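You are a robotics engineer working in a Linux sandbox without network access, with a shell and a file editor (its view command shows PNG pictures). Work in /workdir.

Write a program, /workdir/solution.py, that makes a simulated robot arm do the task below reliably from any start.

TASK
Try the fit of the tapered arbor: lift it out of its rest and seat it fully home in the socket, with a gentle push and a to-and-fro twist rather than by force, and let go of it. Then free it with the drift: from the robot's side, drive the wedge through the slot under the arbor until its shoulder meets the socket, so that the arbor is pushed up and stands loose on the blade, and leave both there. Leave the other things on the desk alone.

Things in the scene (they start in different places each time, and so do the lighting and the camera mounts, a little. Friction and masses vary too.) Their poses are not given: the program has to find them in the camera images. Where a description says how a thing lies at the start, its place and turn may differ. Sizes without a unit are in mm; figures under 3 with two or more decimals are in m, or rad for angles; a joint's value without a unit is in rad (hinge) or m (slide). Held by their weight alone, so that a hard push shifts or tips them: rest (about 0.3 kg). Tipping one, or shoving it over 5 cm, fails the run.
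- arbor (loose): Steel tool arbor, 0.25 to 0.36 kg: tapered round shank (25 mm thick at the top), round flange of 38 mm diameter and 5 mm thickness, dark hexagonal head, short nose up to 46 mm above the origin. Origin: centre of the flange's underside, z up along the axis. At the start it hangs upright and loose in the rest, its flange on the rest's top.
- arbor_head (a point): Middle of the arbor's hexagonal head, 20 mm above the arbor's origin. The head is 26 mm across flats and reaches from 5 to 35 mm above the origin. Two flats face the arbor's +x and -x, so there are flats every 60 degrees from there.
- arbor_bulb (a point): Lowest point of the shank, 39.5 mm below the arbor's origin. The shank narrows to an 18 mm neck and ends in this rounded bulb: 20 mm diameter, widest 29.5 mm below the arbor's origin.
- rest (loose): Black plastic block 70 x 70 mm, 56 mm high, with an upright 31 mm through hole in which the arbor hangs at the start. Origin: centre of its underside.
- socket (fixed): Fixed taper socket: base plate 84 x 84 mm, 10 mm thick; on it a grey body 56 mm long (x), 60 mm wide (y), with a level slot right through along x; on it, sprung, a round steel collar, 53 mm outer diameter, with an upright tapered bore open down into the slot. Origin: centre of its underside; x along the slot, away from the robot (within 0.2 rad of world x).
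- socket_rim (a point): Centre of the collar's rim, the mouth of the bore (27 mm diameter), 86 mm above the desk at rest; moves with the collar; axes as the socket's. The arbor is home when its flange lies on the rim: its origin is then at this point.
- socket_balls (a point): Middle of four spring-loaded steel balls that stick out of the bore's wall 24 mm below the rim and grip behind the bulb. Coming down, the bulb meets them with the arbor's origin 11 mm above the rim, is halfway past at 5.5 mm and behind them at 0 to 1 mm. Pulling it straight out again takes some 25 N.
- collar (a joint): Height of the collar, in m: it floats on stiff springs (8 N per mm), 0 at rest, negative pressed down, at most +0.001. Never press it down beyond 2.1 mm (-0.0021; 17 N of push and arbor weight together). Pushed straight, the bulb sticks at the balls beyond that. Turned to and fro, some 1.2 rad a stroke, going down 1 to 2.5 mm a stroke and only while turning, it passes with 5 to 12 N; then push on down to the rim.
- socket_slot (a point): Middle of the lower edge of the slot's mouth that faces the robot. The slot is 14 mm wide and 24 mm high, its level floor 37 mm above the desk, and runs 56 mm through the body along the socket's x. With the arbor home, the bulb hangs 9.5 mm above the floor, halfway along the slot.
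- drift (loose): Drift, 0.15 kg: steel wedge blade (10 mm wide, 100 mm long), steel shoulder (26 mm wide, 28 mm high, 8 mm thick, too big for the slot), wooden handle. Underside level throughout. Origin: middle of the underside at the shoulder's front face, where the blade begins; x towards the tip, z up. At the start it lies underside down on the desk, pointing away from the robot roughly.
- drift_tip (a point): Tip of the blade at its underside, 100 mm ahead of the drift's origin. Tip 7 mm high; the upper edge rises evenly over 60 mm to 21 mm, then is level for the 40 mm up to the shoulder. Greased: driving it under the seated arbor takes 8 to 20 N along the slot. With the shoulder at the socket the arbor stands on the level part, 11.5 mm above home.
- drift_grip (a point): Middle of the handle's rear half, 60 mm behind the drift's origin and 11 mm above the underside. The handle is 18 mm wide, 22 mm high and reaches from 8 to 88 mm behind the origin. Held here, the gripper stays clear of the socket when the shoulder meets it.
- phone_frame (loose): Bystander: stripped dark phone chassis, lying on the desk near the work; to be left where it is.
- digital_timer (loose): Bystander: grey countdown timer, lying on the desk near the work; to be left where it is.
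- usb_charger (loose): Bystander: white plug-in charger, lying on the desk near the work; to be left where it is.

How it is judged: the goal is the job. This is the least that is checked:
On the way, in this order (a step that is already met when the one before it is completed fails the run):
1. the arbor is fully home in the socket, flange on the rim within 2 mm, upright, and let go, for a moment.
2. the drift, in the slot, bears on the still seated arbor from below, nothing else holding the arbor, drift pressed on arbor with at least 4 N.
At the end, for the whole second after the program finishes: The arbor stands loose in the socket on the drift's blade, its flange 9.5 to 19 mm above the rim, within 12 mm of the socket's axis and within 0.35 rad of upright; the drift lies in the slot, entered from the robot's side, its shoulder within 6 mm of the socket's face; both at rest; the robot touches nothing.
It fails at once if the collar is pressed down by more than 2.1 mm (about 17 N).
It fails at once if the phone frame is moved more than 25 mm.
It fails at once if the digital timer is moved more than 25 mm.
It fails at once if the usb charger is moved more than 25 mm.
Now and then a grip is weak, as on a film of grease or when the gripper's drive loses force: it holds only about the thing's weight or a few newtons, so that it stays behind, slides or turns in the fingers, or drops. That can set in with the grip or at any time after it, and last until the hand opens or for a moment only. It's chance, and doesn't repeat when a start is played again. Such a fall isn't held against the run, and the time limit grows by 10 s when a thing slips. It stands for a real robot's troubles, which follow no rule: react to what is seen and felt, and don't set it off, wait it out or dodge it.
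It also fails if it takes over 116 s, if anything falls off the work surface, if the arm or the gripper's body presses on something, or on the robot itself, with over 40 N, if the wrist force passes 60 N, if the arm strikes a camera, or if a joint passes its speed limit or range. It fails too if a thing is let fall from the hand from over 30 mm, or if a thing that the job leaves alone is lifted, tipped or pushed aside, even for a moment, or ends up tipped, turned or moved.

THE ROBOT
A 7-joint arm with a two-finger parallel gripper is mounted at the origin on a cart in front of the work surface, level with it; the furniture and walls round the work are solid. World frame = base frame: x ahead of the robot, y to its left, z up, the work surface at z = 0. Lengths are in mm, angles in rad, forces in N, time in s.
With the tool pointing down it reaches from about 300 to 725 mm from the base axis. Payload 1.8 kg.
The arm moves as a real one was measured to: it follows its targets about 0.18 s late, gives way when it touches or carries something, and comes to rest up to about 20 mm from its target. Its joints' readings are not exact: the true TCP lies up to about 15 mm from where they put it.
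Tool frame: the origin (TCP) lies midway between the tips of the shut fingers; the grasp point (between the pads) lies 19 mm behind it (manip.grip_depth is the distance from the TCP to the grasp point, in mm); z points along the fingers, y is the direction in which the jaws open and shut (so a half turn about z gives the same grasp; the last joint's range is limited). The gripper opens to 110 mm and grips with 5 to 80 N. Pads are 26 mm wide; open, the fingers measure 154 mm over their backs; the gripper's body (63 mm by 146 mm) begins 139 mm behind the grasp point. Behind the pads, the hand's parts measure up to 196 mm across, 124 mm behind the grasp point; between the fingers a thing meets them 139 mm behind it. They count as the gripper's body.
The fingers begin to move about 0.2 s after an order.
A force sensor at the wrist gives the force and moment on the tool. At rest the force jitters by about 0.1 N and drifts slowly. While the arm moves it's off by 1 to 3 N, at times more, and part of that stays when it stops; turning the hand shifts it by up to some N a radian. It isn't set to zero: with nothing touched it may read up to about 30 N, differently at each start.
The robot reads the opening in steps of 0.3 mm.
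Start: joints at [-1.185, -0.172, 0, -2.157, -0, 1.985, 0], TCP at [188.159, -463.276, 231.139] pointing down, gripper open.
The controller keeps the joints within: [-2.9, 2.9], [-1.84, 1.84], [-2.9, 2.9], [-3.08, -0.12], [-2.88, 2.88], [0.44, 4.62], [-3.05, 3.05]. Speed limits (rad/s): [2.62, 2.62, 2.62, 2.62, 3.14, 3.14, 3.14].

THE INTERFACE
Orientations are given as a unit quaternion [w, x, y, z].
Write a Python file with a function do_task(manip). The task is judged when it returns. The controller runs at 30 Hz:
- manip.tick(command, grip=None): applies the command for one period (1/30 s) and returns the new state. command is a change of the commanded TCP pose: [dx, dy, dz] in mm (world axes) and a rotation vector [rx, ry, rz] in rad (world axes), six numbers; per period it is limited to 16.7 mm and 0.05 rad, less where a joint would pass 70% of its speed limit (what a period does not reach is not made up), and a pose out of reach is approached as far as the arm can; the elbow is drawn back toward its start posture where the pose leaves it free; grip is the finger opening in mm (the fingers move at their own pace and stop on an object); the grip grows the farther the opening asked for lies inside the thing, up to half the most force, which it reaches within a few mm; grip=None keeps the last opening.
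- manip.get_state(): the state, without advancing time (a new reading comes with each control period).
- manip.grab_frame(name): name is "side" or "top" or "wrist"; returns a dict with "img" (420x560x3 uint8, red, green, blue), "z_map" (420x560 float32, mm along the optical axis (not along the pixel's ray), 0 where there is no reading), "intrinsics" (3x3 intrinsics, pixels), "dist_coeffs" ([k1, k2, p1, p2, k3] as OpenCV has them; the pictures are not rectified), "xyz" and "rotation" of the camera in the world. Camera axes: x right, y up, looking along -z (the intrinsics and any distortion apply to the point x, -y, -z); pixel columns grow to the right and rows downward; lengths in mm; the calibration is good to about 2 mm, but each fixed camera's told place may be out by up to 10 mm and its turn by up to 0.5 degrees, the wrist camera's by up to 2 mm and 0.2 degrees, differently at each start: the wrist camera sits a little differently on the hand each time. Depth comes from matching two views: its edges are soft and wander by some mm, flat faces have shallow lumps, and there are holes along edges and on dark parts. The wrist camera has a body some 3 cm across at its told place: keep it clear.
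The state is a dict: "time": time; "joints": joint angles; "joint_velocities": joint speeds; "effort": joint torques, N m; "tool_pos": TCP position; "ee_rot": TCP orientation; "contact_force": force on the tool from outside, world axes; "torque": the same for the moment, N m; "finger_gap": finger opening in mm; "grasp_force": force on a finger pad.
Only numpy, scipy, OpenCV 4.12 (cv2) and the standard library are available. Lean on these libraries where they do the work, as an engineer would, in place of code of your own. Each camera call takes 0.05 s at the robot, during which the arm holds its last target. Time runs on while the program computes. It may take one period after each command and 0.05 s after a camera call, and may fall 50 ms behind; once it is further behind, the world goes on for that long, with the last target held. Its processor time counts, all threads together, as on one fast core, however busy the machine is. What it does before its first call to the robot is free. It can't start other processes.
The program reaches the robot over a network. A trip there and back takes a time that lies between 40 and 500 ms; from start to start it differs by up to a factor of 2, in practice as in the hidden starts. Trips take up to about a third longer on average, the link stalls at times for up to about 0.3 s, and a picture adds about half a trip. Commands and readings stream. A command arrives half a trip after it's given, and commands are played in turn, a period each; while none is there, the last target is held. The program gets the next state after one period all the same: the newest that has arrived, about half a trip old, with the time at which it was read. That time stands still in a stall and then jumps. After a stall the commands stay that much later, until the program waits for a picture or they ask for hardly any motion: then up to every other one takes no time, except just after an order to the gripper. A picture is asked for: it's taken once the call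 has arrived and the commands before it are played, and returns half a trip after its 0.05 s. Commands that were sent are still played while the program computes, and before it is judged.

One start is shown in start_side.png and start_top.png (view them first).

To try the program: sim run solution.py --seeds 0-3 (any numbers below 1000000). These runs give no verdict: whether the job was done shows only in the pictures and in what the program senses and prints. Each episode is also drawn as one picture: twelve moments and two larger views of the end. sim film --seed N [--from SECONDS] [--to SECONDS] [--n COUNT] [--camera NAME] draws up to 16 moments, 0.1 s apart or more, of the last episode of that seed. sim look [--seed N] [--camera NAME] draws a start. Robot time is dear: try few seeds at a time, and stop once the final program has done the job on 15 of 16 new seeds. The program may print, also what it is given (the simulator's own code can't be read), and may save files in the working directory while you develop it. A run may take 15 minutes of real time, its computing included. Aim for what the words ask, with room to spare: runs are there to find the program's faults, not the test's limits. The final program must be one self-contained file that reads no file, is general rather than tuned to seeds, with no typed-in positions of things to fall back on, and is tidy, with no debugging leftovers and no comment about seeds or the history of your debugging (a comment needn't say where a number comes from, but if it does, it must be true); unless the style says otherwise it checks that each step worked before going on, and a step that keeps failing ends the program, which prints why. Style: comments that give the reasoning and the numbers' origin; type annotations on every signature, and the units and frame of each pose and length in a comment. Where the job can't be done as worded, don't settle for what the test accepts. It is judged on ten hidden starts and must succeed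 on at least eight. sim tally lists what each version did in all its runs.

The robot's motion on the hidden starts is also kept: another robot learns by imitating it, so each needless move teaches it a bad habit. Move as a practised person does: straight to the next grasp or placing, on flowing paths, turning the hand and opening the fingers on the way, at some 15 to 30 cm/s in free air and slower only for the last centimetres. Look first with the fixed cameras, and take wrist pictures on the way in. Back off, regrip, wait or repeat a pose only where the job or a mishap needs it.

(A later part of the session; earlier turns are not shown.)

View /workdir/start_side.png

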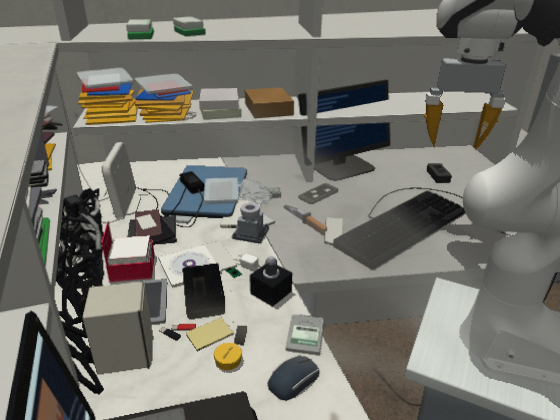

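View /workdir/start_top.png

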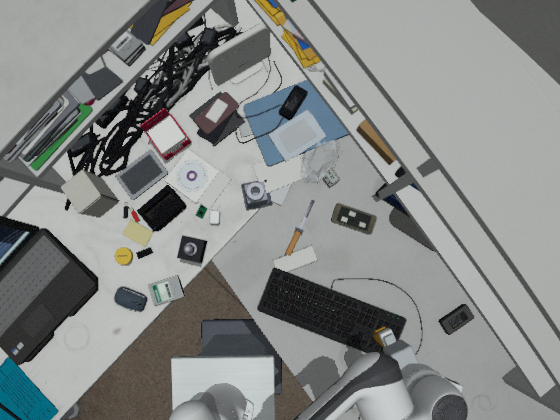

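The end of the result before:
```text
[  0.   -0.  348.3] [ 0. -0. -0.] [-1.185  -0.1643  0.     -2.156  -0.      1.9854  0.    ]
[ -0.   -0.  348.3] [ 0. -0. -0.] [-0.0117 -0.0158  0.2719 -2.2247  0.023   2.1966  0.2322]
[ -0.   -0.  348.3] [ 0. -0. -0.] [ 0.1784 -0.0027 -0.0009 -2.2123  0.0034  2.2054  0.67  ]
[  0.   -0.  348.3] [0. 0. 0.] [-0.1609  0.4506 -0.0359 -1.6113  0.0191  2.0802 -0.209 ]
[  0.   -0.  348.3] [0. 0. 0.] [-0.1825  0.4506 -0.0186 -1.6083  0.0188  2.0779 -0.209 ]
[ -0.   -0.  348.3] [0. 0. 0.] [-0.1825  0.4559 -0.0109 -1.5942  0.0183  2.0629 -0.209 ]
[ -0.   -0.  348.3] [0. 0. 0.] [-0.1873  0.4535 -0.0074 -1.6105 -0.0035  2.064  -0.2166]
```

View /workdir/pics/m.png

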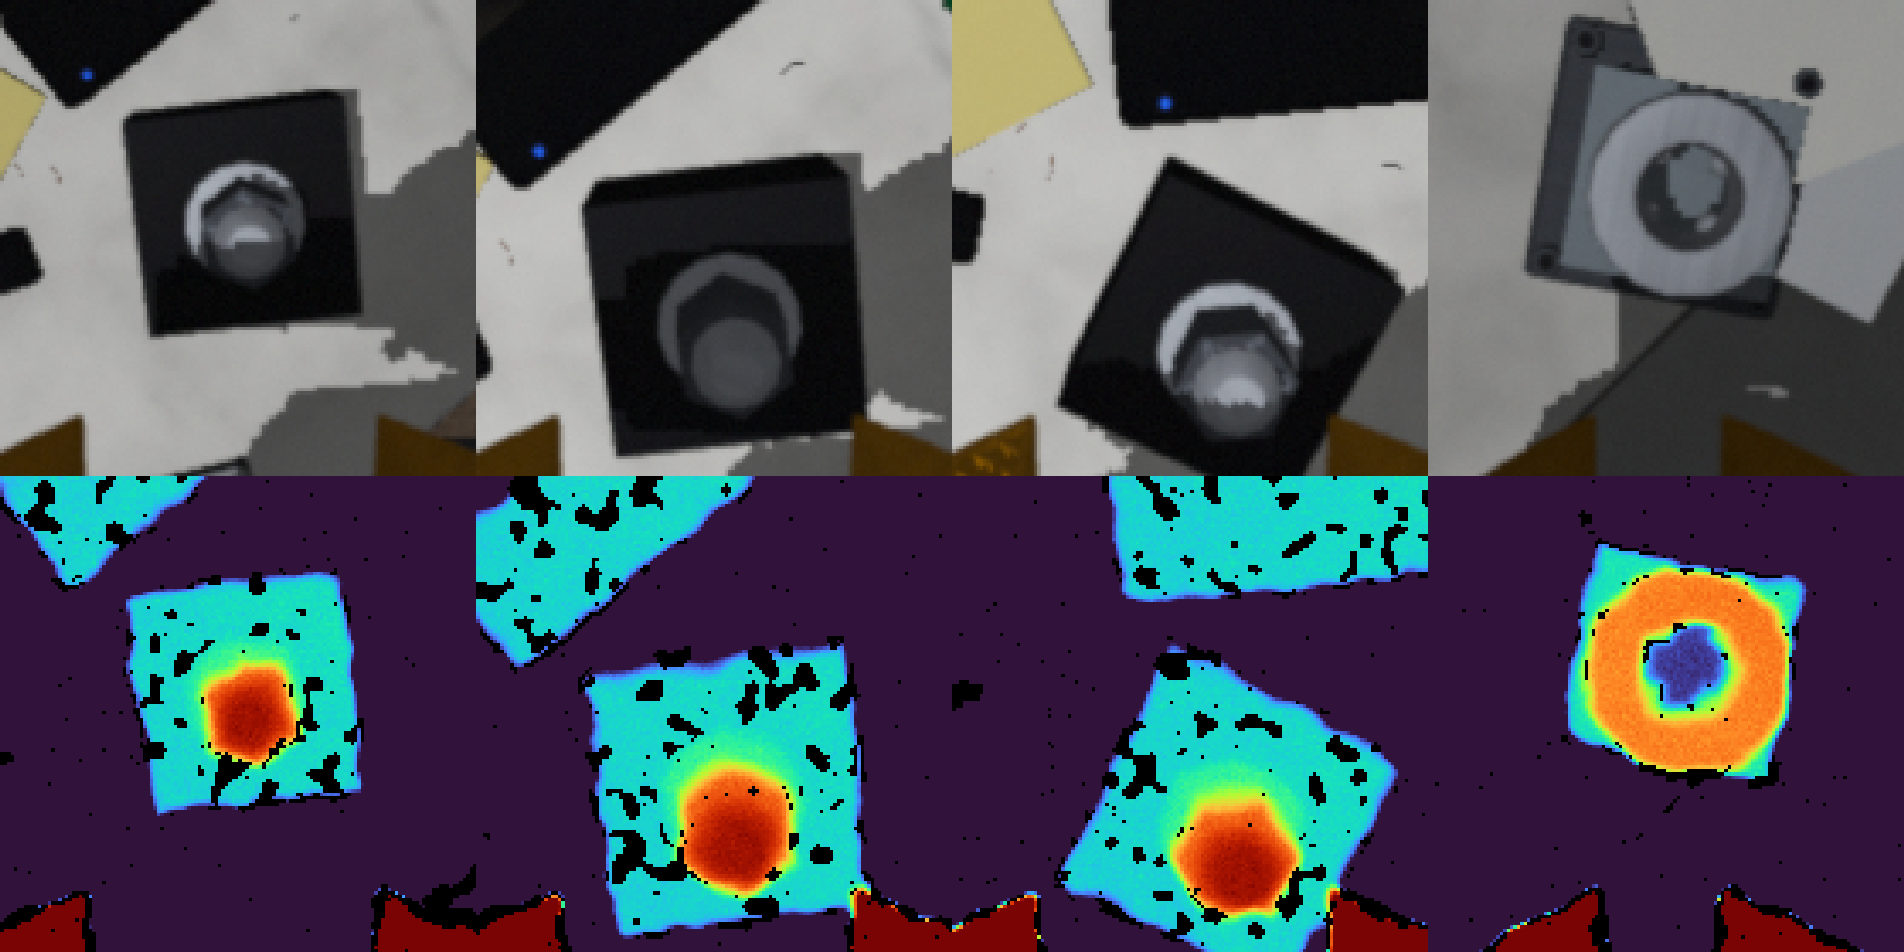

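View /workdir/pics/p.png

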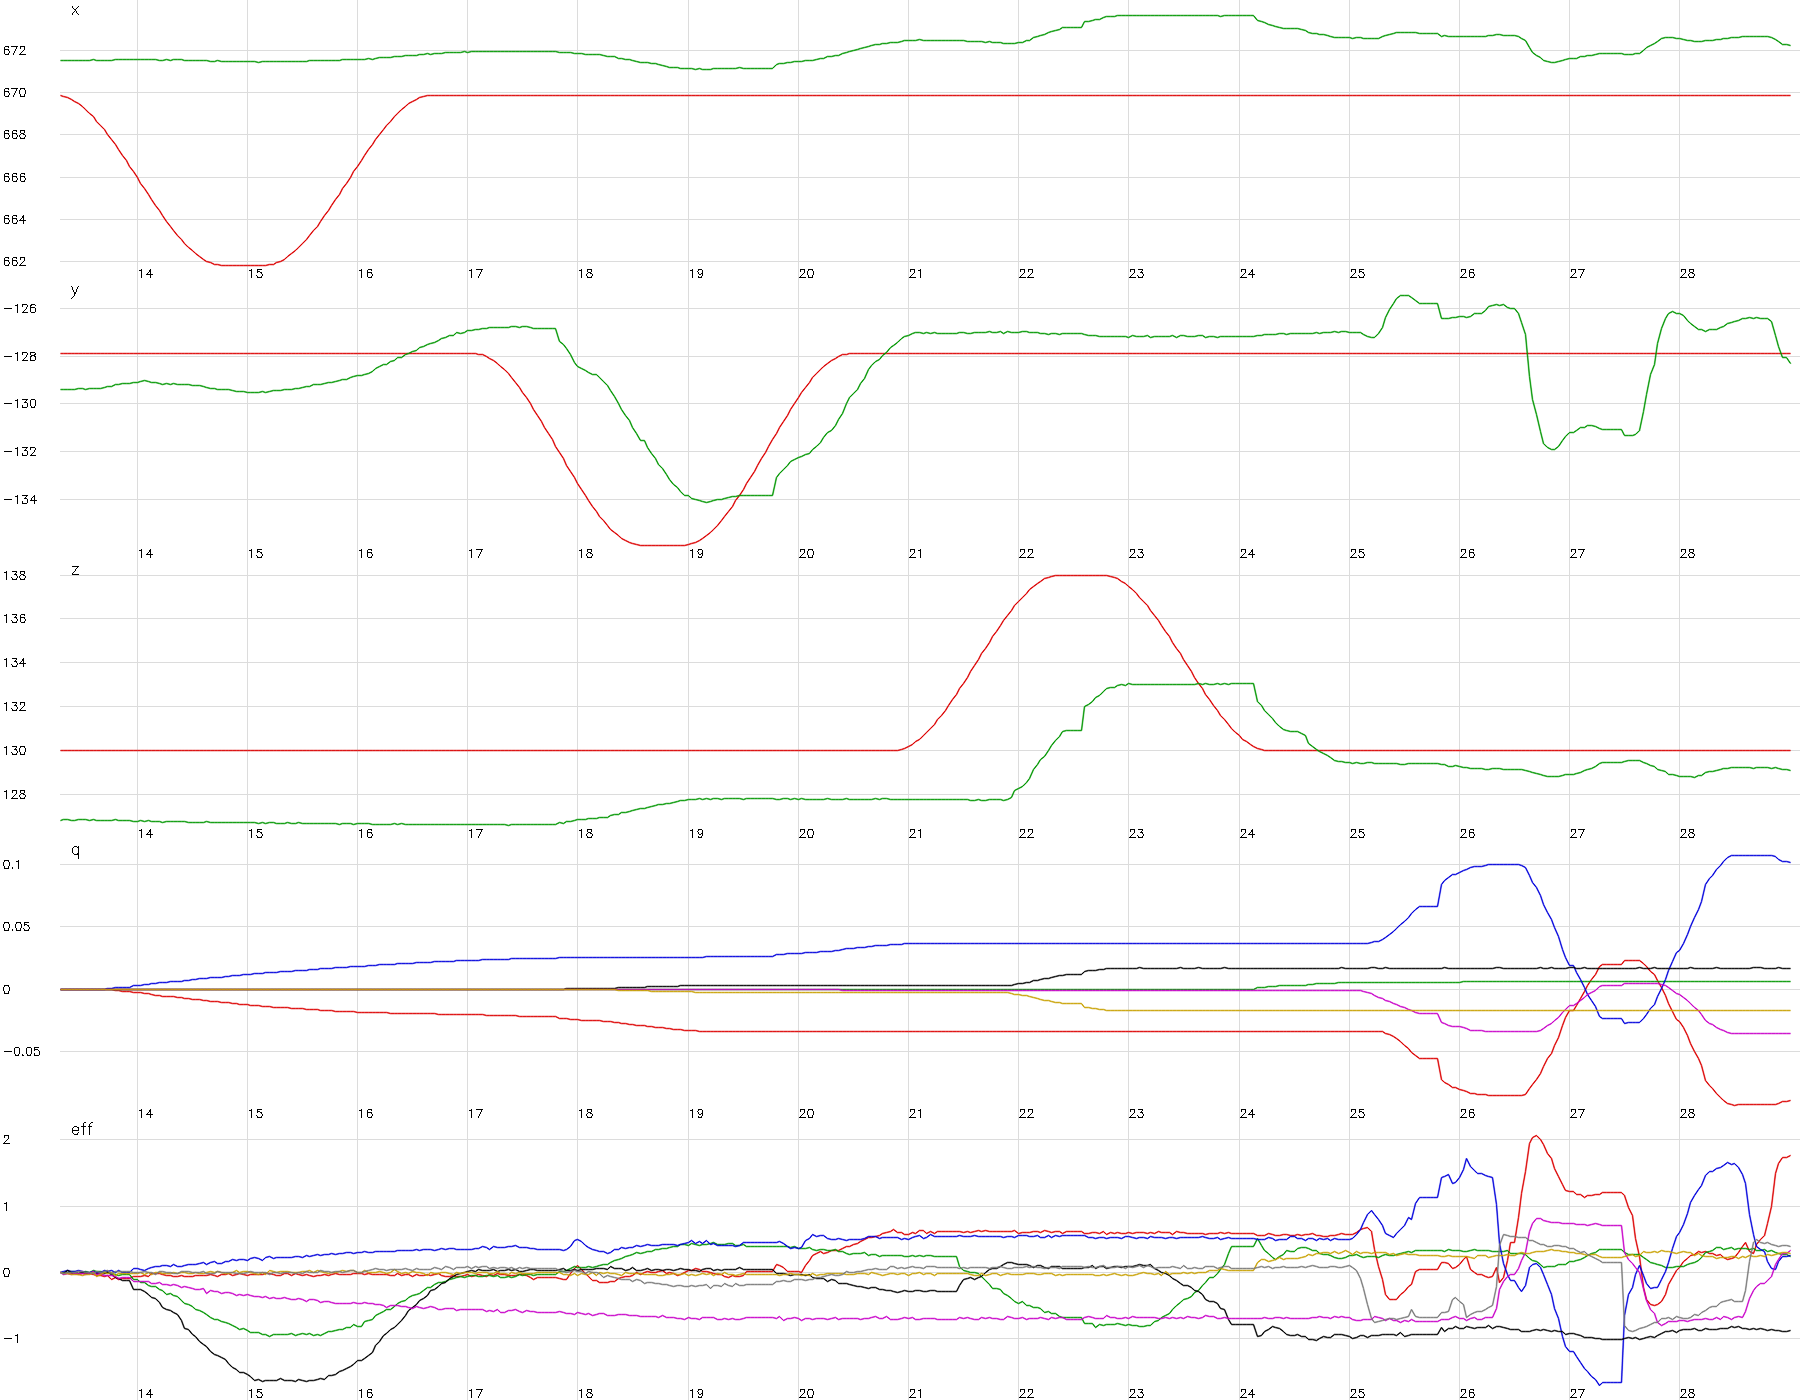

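```bash
cd /workdir; cat >> dev/common.py <<'E'
def jac(q,L=348.3):
    Ts=fk(q,True); p=Ts[-1][:3,3]+L*Ts[-1][:3,2]
    return np.array([np.r_[np.cross(T[:3,2],p-T[:3,3])/1000,T[:3,2]] for T in Ts]).T,p,Ts[-1][:3,:3]
def gravreg(q):
    Ts=fk(q,True); Y=np.zeros((7,28)); g=np.array([0,0,9.81])
    for k,T in enumerate(Ts):
        for j in range(k+1):
            z=Ts[j][:3,2]; w=np.cross(g,z)
            Y[j,4*k]=w@(T[:3,3]-Ts[j][:3,3])/1000; Y[j,4*k+1:4*k+4]=w@T[:3,:3]
    return Y
E
cat > dev/id.py <<'E'
from common import *
from scipy.optimize import least_squares
np.set_printoptions(precision=3,suppress=True,linewidth=160)
log,fr=pickle.load(open('data/c1_499004.pkl','rb'))
q0=np.array([-1.185, -0.172, 0, -2.157, -0, 1.985, 0])
q=np.array([l[3]['joints'] for l in log]);dq=np.array([l[3]['joint_velocities'] for l in log]);e=np.array([l[3]['effort'] for l in log]);ts=np.array([l[3]['time'] for l in log])
def ik(k):
    qd=q0.copy();out=[]; _,p0,R0=jac(q0); s0=fr[0][3]
    dp=p0-s0['tool_pos']; dR=R0@q2R(s0['ee_rot']).T
    for l in log:
        J,p,R=jac(qd); Jp=np.linalg.pinv(J); qd=qd+k*(np.eye(7)-Jp@J)@(q0-qd)
        for it in range(2):
            J,p,R=jac(qd); qd=qd+np.linalg.pinv(J)@np.r_[(l[0]+dp-p)/1000,Ro.from_matrix(dR@l[1]@R.T).as_rotvec()]
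        out.append(qd)
    return np.array(out)
best=[]
for k in (0.02,0.05,.1,.2,.4):
    qd=ik(k); best.append((np.abs(qd[:-14]-q[14:])[:,[0,2]].mean(),k));print(best[-1])
qd=ik(min(best)[1]); t=np.arange(len(log))/30
plot([('q%d'%(j+1),t[:-14],np.clip(qd[:-14,j]-q[14:,j],-.05,.05)) for j in range(7)],'pics/p.png')
pickle.dump(qd,open('data/qd.pkl','wb'))
E
python3 dev/id.py
```

View /workdir/pics/p.png

```text
(np.float64(0.4076699902107561), 0.02)
(np.float64(0.40337084959556846), 0.05)
(np.float64(0.40200492821158723), 0.1)
(np.float64(0.4013063028172807), 0.2)
(np.float64(0.4009516679941407), 0.4)
```

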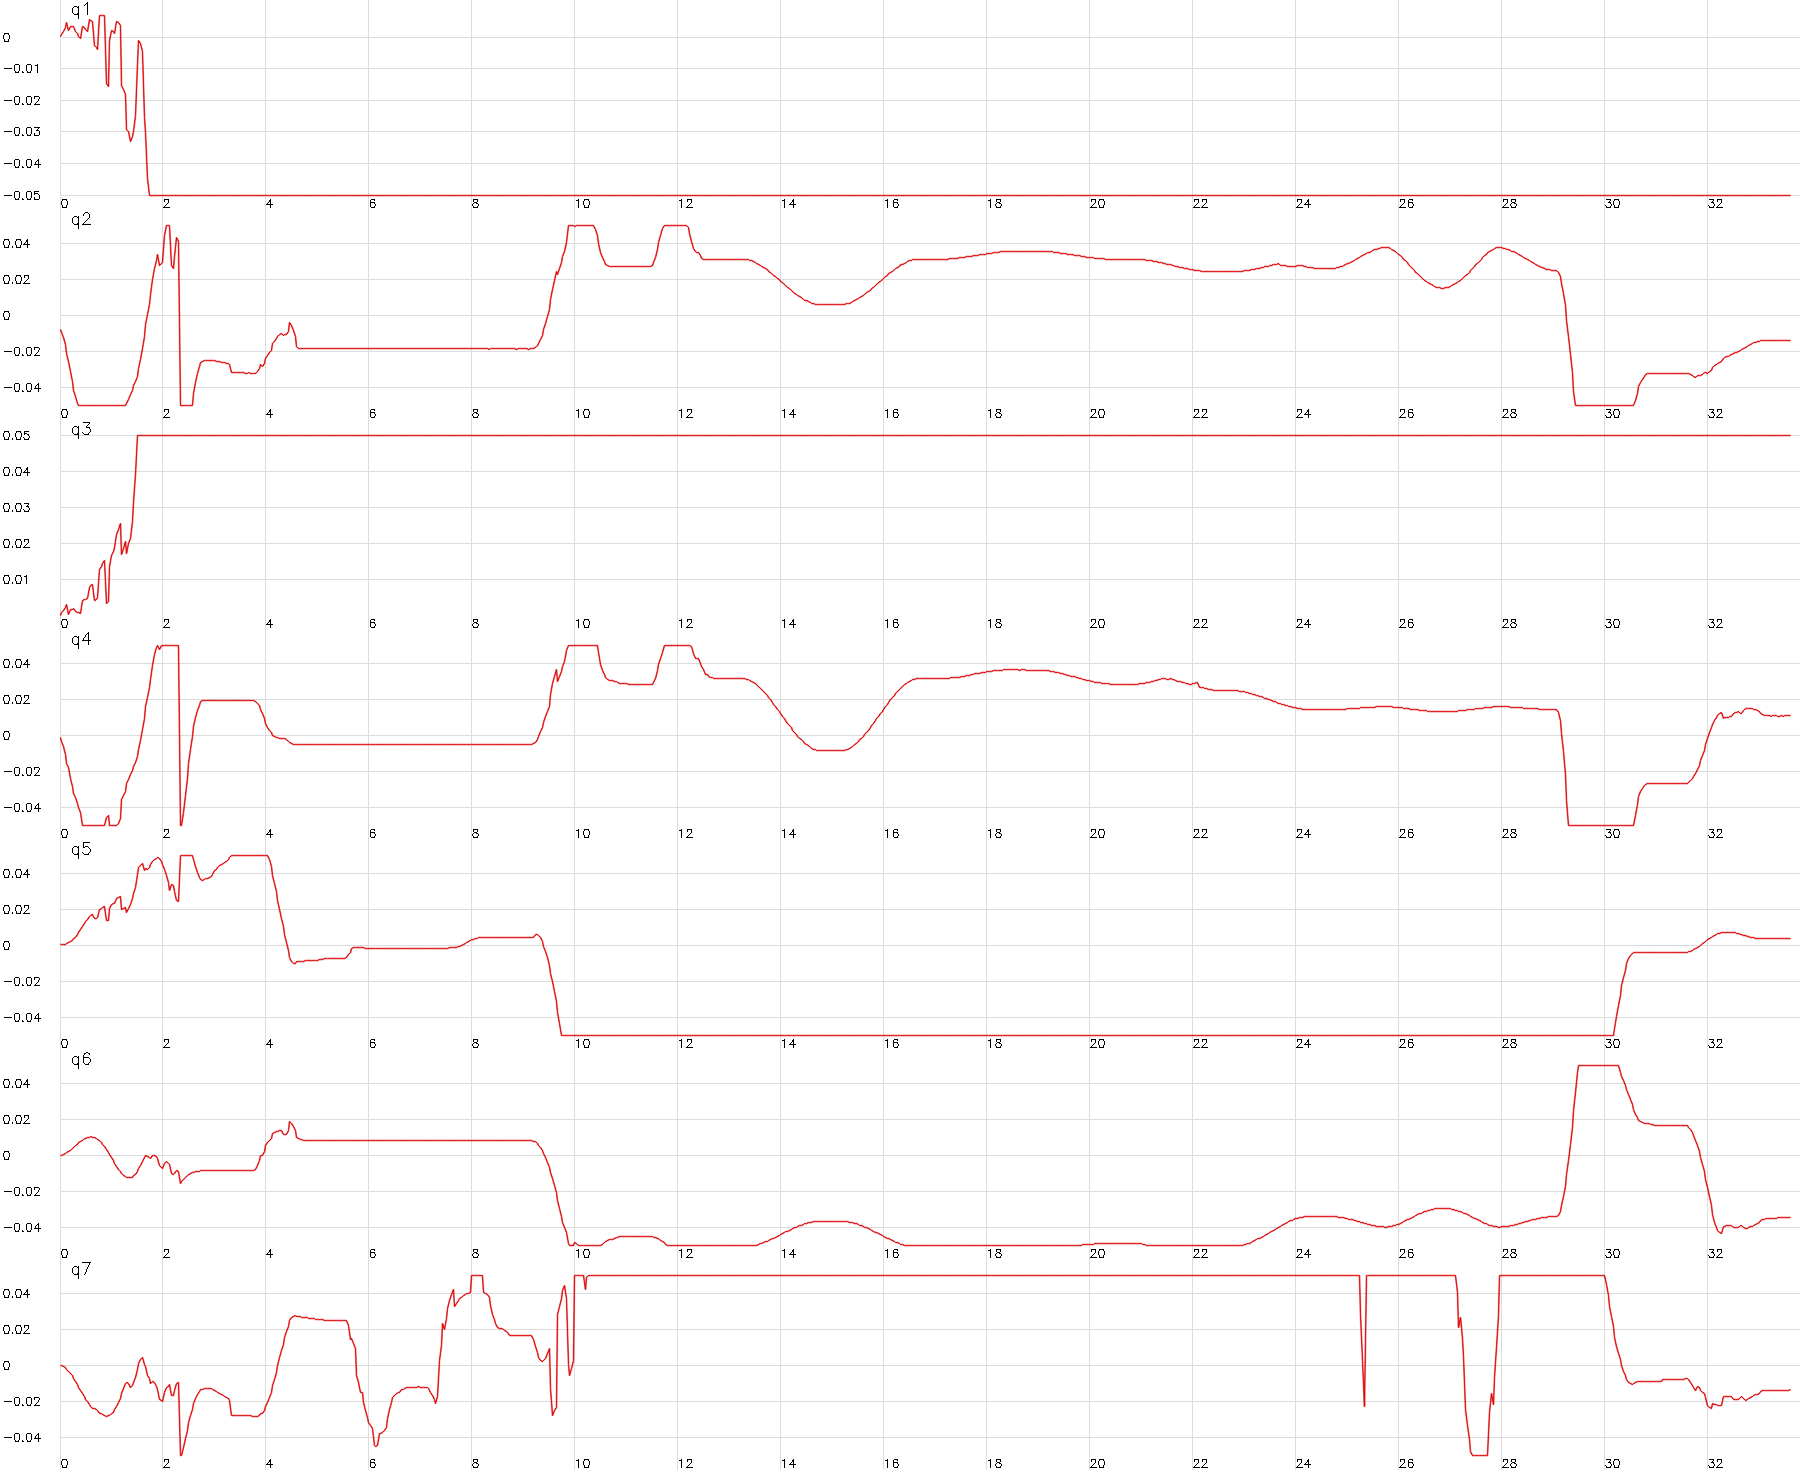

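```bash
cd /workdir; cat > dev/id.py <<'E'
from common import *
from scipy.optimize import least_squares
np.set_printoptions(precision=3,suppress=True,linewidth=160)
log,fr=pickle.load(open('data/c1_499004.pkl','rb'))
q0=np.array([-1.185, -0.172, 0, -2.157, -0, 1.985, 0])
q=np.array([l[3]['joints'] for l in log]);dq=np.array([l[3]['joint_velocities'] for l in log]);e=np.array([l[3]['effort'] for l in log]);ts=np.array([l[3]['time'] for l in log])
def ik(k,nominal):
    qd=q0.copy() if nominal else fr[0][3]['joints'].copy();out=[]; _,p0,R0=jac(qd); s0=fr[0][3]
    dp=p0-s0['tool_pos']; dR=R0@q2R(s0['ee_rot']).T
    for l in log:
        J,p,R=jac(qd); Jp=np.linalg.pinv(J); qd=qd+k*(np.eye(7)-Jp@J)@((q0-qd)*[0,0,1,0,0,0,0])
        for it in range(2):
            J,p,R=jac(qd); qd=qd+np.linalg.pinv(J)@np.r_[(l[0]+dp-p)/1000,Ro.from_matrix(dR@l[1]@R.T).as_rotvec()]
        out.append(qd)
    return np.array(out)
best=[]
for k in (0.01,0.02,0.03,0.04,0.05,.067,.1):
    qd=ik(k,1); best.append((np.abs(qd[:-14]-q[14:])[:,[0,2]].mean(),k));print(best[-1])
k=min(best)[1]; t=np.arange(len(log))/30
qd=ik(k,1);qd2=ik(k,0)
plot([('q%d'%(j+1),t[:-14],np.clip(np.c_[qd[:-14,j]-q[14:,j],qd2[:-14,j]-q[14:,j]],-.07,.07)) for j in range(7)],'pics/p.png')
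pickle.dump((qd,qd2),open('data/qd.pkl','wb'))
# regress on slow samples
slow=(np.abs(dq).max(1)<0.08); slow[:20]=False
Y=np.array([gravreg(x) for x in q]); Js=np.array([jac(x)[0] for x in q]); Jf=np.array([jac(x,107)[0] for x in q])
for name,Q in (('nom',qd),('meas',qd2)):
 for JJ,jn in ((Js,'tcp'),(Jf,'flange')):
  for lag in (8,10):
    A=[];b=[]
    for i in np.where(slow)[0]:
        if np.abs(Q[i]-Q[i-20]).max()>0.05: continue
        d=Q[i-lag]-q[i];J=JJ[i]
        A.append(np.c_[np.diag(d),J[:3].T@J[:3]@d,J[3:].T@J[3:]@d,Y[i]]);b.append(e[i])
    A=np.vstack(A);b=np.concatenate(b);c=np.linalg.lstsq(A,b,rcond=1e-7)[0];print(name,jn,lag,c[:9],(A@c-b).reshape(-1,7).std(0))
E
python3 dev/id.py
```

View /workdir/pics/p.png

```text
(np.float64(0.08596906694321774), 0.01)
(np.float64(0.02451889313057976), 0.02)
(np.float64(0.01823523911516758), 0.03)
(np.float64(0.03177139970195626), 0.04)
(np.float64(0.04170659595233614), 0.05)
(np.float64(0.052684644881979215), 0.067)
(np.float64(0.06398343984876005), 0.1)
nom tcp 8 [ 33.841  44.083   9.604  28.791  36.302  27.409   6.881 115.143   7.518] [0.26  0.168 0.115 0.156 0.046 0.059 0.101]
nom tcp 10 [ 35.458  44.997  10.222  28.5    36.231  28.171   7.132 125.54    6.852] [0.265 0.158 0.11  0.135 0.045 0.052 0.104]
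nom flange 8 [35.288 36.388 10.855 36.061 36.682 23.672  5.625 53.274 11.077] [0.243 0.211 0.106 0.155 0.043 0.103 0.089]
nom flange 10 [37.241 36.483 11.694 36.201 36.899 24.099  5.742 60.477 10.773] [0.243 0.202 0.104 0.136 0.043 0.099 0.09 ]
meas tcp 8 [ 32.878  45.341   9.766  29.151  27.04   25.855  10.705 109.269   5.139] [0.243 0.162 0.112 0.155 0.036 0.054 0.071]
meas tcp 10 [ 34.438  46.256  10.396  28.935  26.974  26.502  11.11  118.923   4.386] [0.247 0.151 0.107 0.135 0.035 0.048 0.072]
meas flange 8 [ 32.758  35.692  12.142  32.162  29.287  21.911   8.266 132.957  10.338] [0.222 0.155 0.114 0.145 0.031 0.067 0.06 ]
meas flange 10 [ 34.434  35.392  13.349  31.661  30.19   22.084   8.25  159.167  10.455] [0.218 0.133 0.11  0.119 0.03  0.057 0.059]
```

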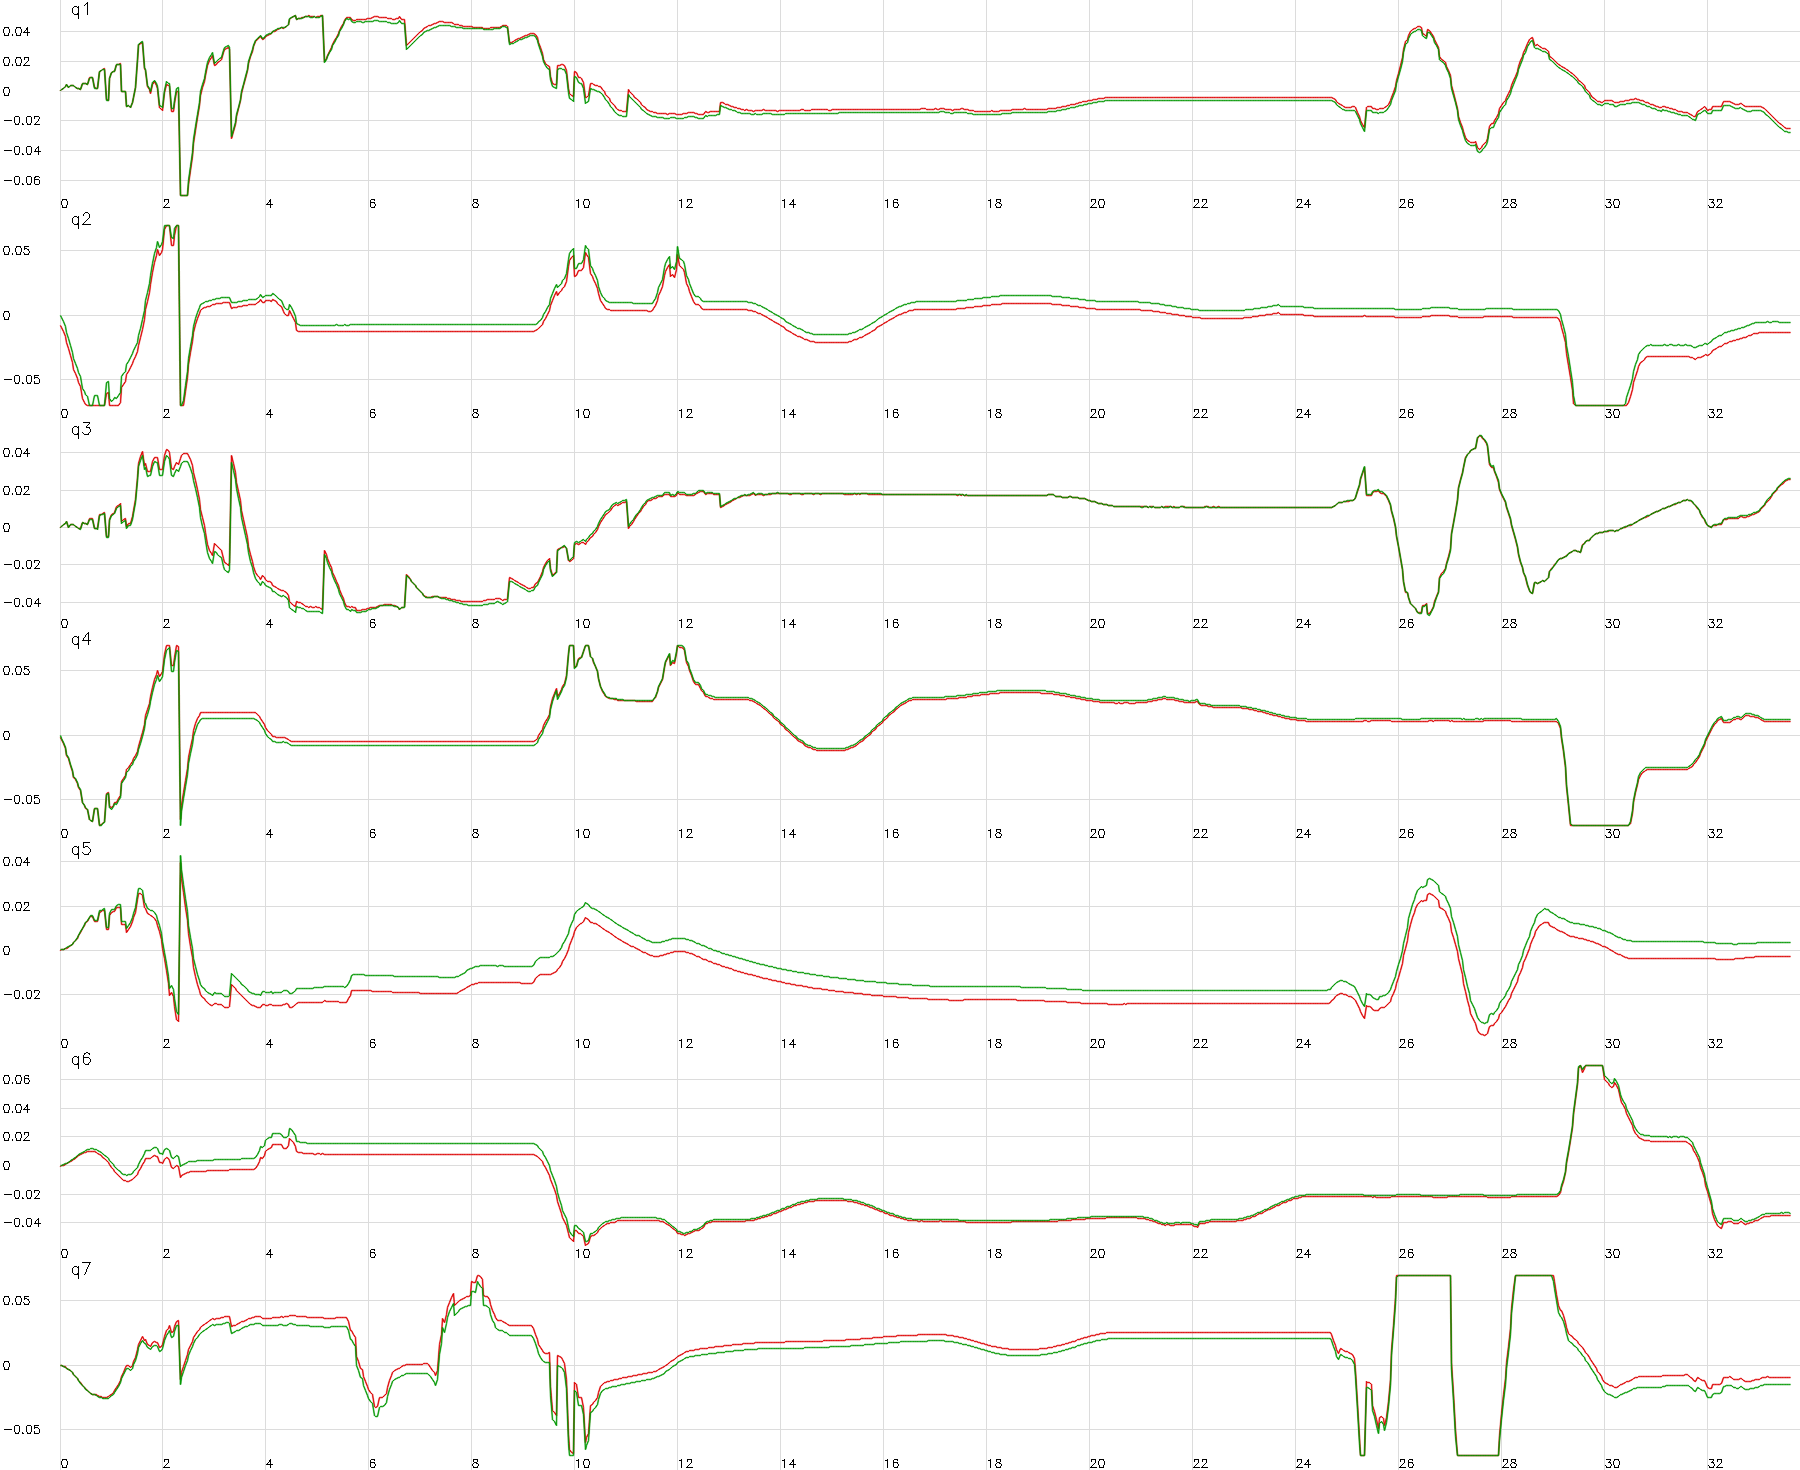

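```bash
cd /workdir; cat > dev/id2.py <<'E'
from common import *
from scipy.optimize import least_squares
np.set_printoptions(precision=3,suppress=True,linewidth=160)
log,fr=pickle.load(open('data/c1_499004.pkl','rb'))
q=np.array([l[3]['joints'] for l in log]);dq=np.array([l[3]['joint_velocities'] for l in log]);e=np.array([l[3]['effort'] for l in log])
qd,qd2=pickle.load(open('data/qd.pkl','rb'))
slow=(np.abs(dq).max(1)<0.06)
idx=[i for i in np.where(slow)[0] if i>20 and np.abs(qd[i]-qd[i-20]).max()<0.04]
Y=np.array([gravreg(x) for x in q]); 
Kq=np.array([40,30,50,25,35,25,10.])
for name,Q in (('nom',qd),('meas',qd2)):
  def res(x,ret=False):
    A=[];b=[]
    for i in idx[::3]:
        J=jac(q[i],x[9])[0]; K=np.diag(x[:7])+x[7]*J[:3].T@J[:3]+x[8]*J[3:].T@J[3:]
        n=np.linalg.svd(J)[2][-1]; w=K@n; w/=np.linalg.norm(w); Pn=np.eye(7)-.9*np.outer(w,w)
        A.append(Pn@Y[i]); b.append(Pn@(e[i]-K@(Q[i-10]-q[i])))
    A=np.vstack(A);b=np.concatenate(b);c=np.linalg.lstsq(A,b,rcond=1e-6)[0]
    if ret: return c
    return A@c-b
  for x in ([*Kq,400,15,107],[*Kq,750,15,107],[*Kq,400,15,348],[*Kq,400,15,210]): print(name,x[7:],res(np.array(x)).reshape(-1,7).std(0))
  r=least_squares(res,np.r_[Kq,400,15,107],x_scale=np.r_[Kq,400,15,107],max_nfev=8); print(r.x,r.fun.reshape(-1,7).std(0))
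c=res(r.x,True); t=np.arange(len(log))/30; tau=e-Y@c
plot([('q%d tau, dq*5'%(j+1),t,np.clip(np.c_[tau[:,j],dq[:,j]*5],-2.5,2.5)) for j in range(7)],'pics/p.png')
E
python3 dev/id2.py
```

View /workdir/pics/p.png

```text
nom [400, 15, 107] [0.278 0.195 0.226 0.157 0.051 0.032 0.023]
nom [750, 15, 107] [0.5   0.494 0.39  0.408 0.094 0.094 0.029]
nom [400, 15, 348] [0.291 0.345 0.248 0.317 0.115 0.226 0.033]
nom [400, 15, 210] [0.264 0.216 0.217 0.205 0.064 0.096 0.023]
[ 40.944  41.41   12.565  28.04   24.168  26.95    6.095 172.052   8.123 235.431] [0.07  0.131 0.144 0.117 0.034 0.046 0.103]
meas [400, 15, 107] [0.248 0.179 0.186 0.157 0.027 0.023 0.023]
meas [750, 15, 107] [0.464 0.475 0.333 0.408 0.048 0.112 0.026]
meas [400, 15, 348] [0.288 0.344 0.248 0.313 0.106 0.232 0.03 ]
meas [400, 15, 210] [0.251 0.219 0.205 0.201 0.056 0.102 0.023]
[ 41.006  39.644  17.86   28.731  22.255  24.468   9.95  184.262   5.895 179.657] [0.08  0.116 0.129 0.111 0.025 0.04  0.072]
```

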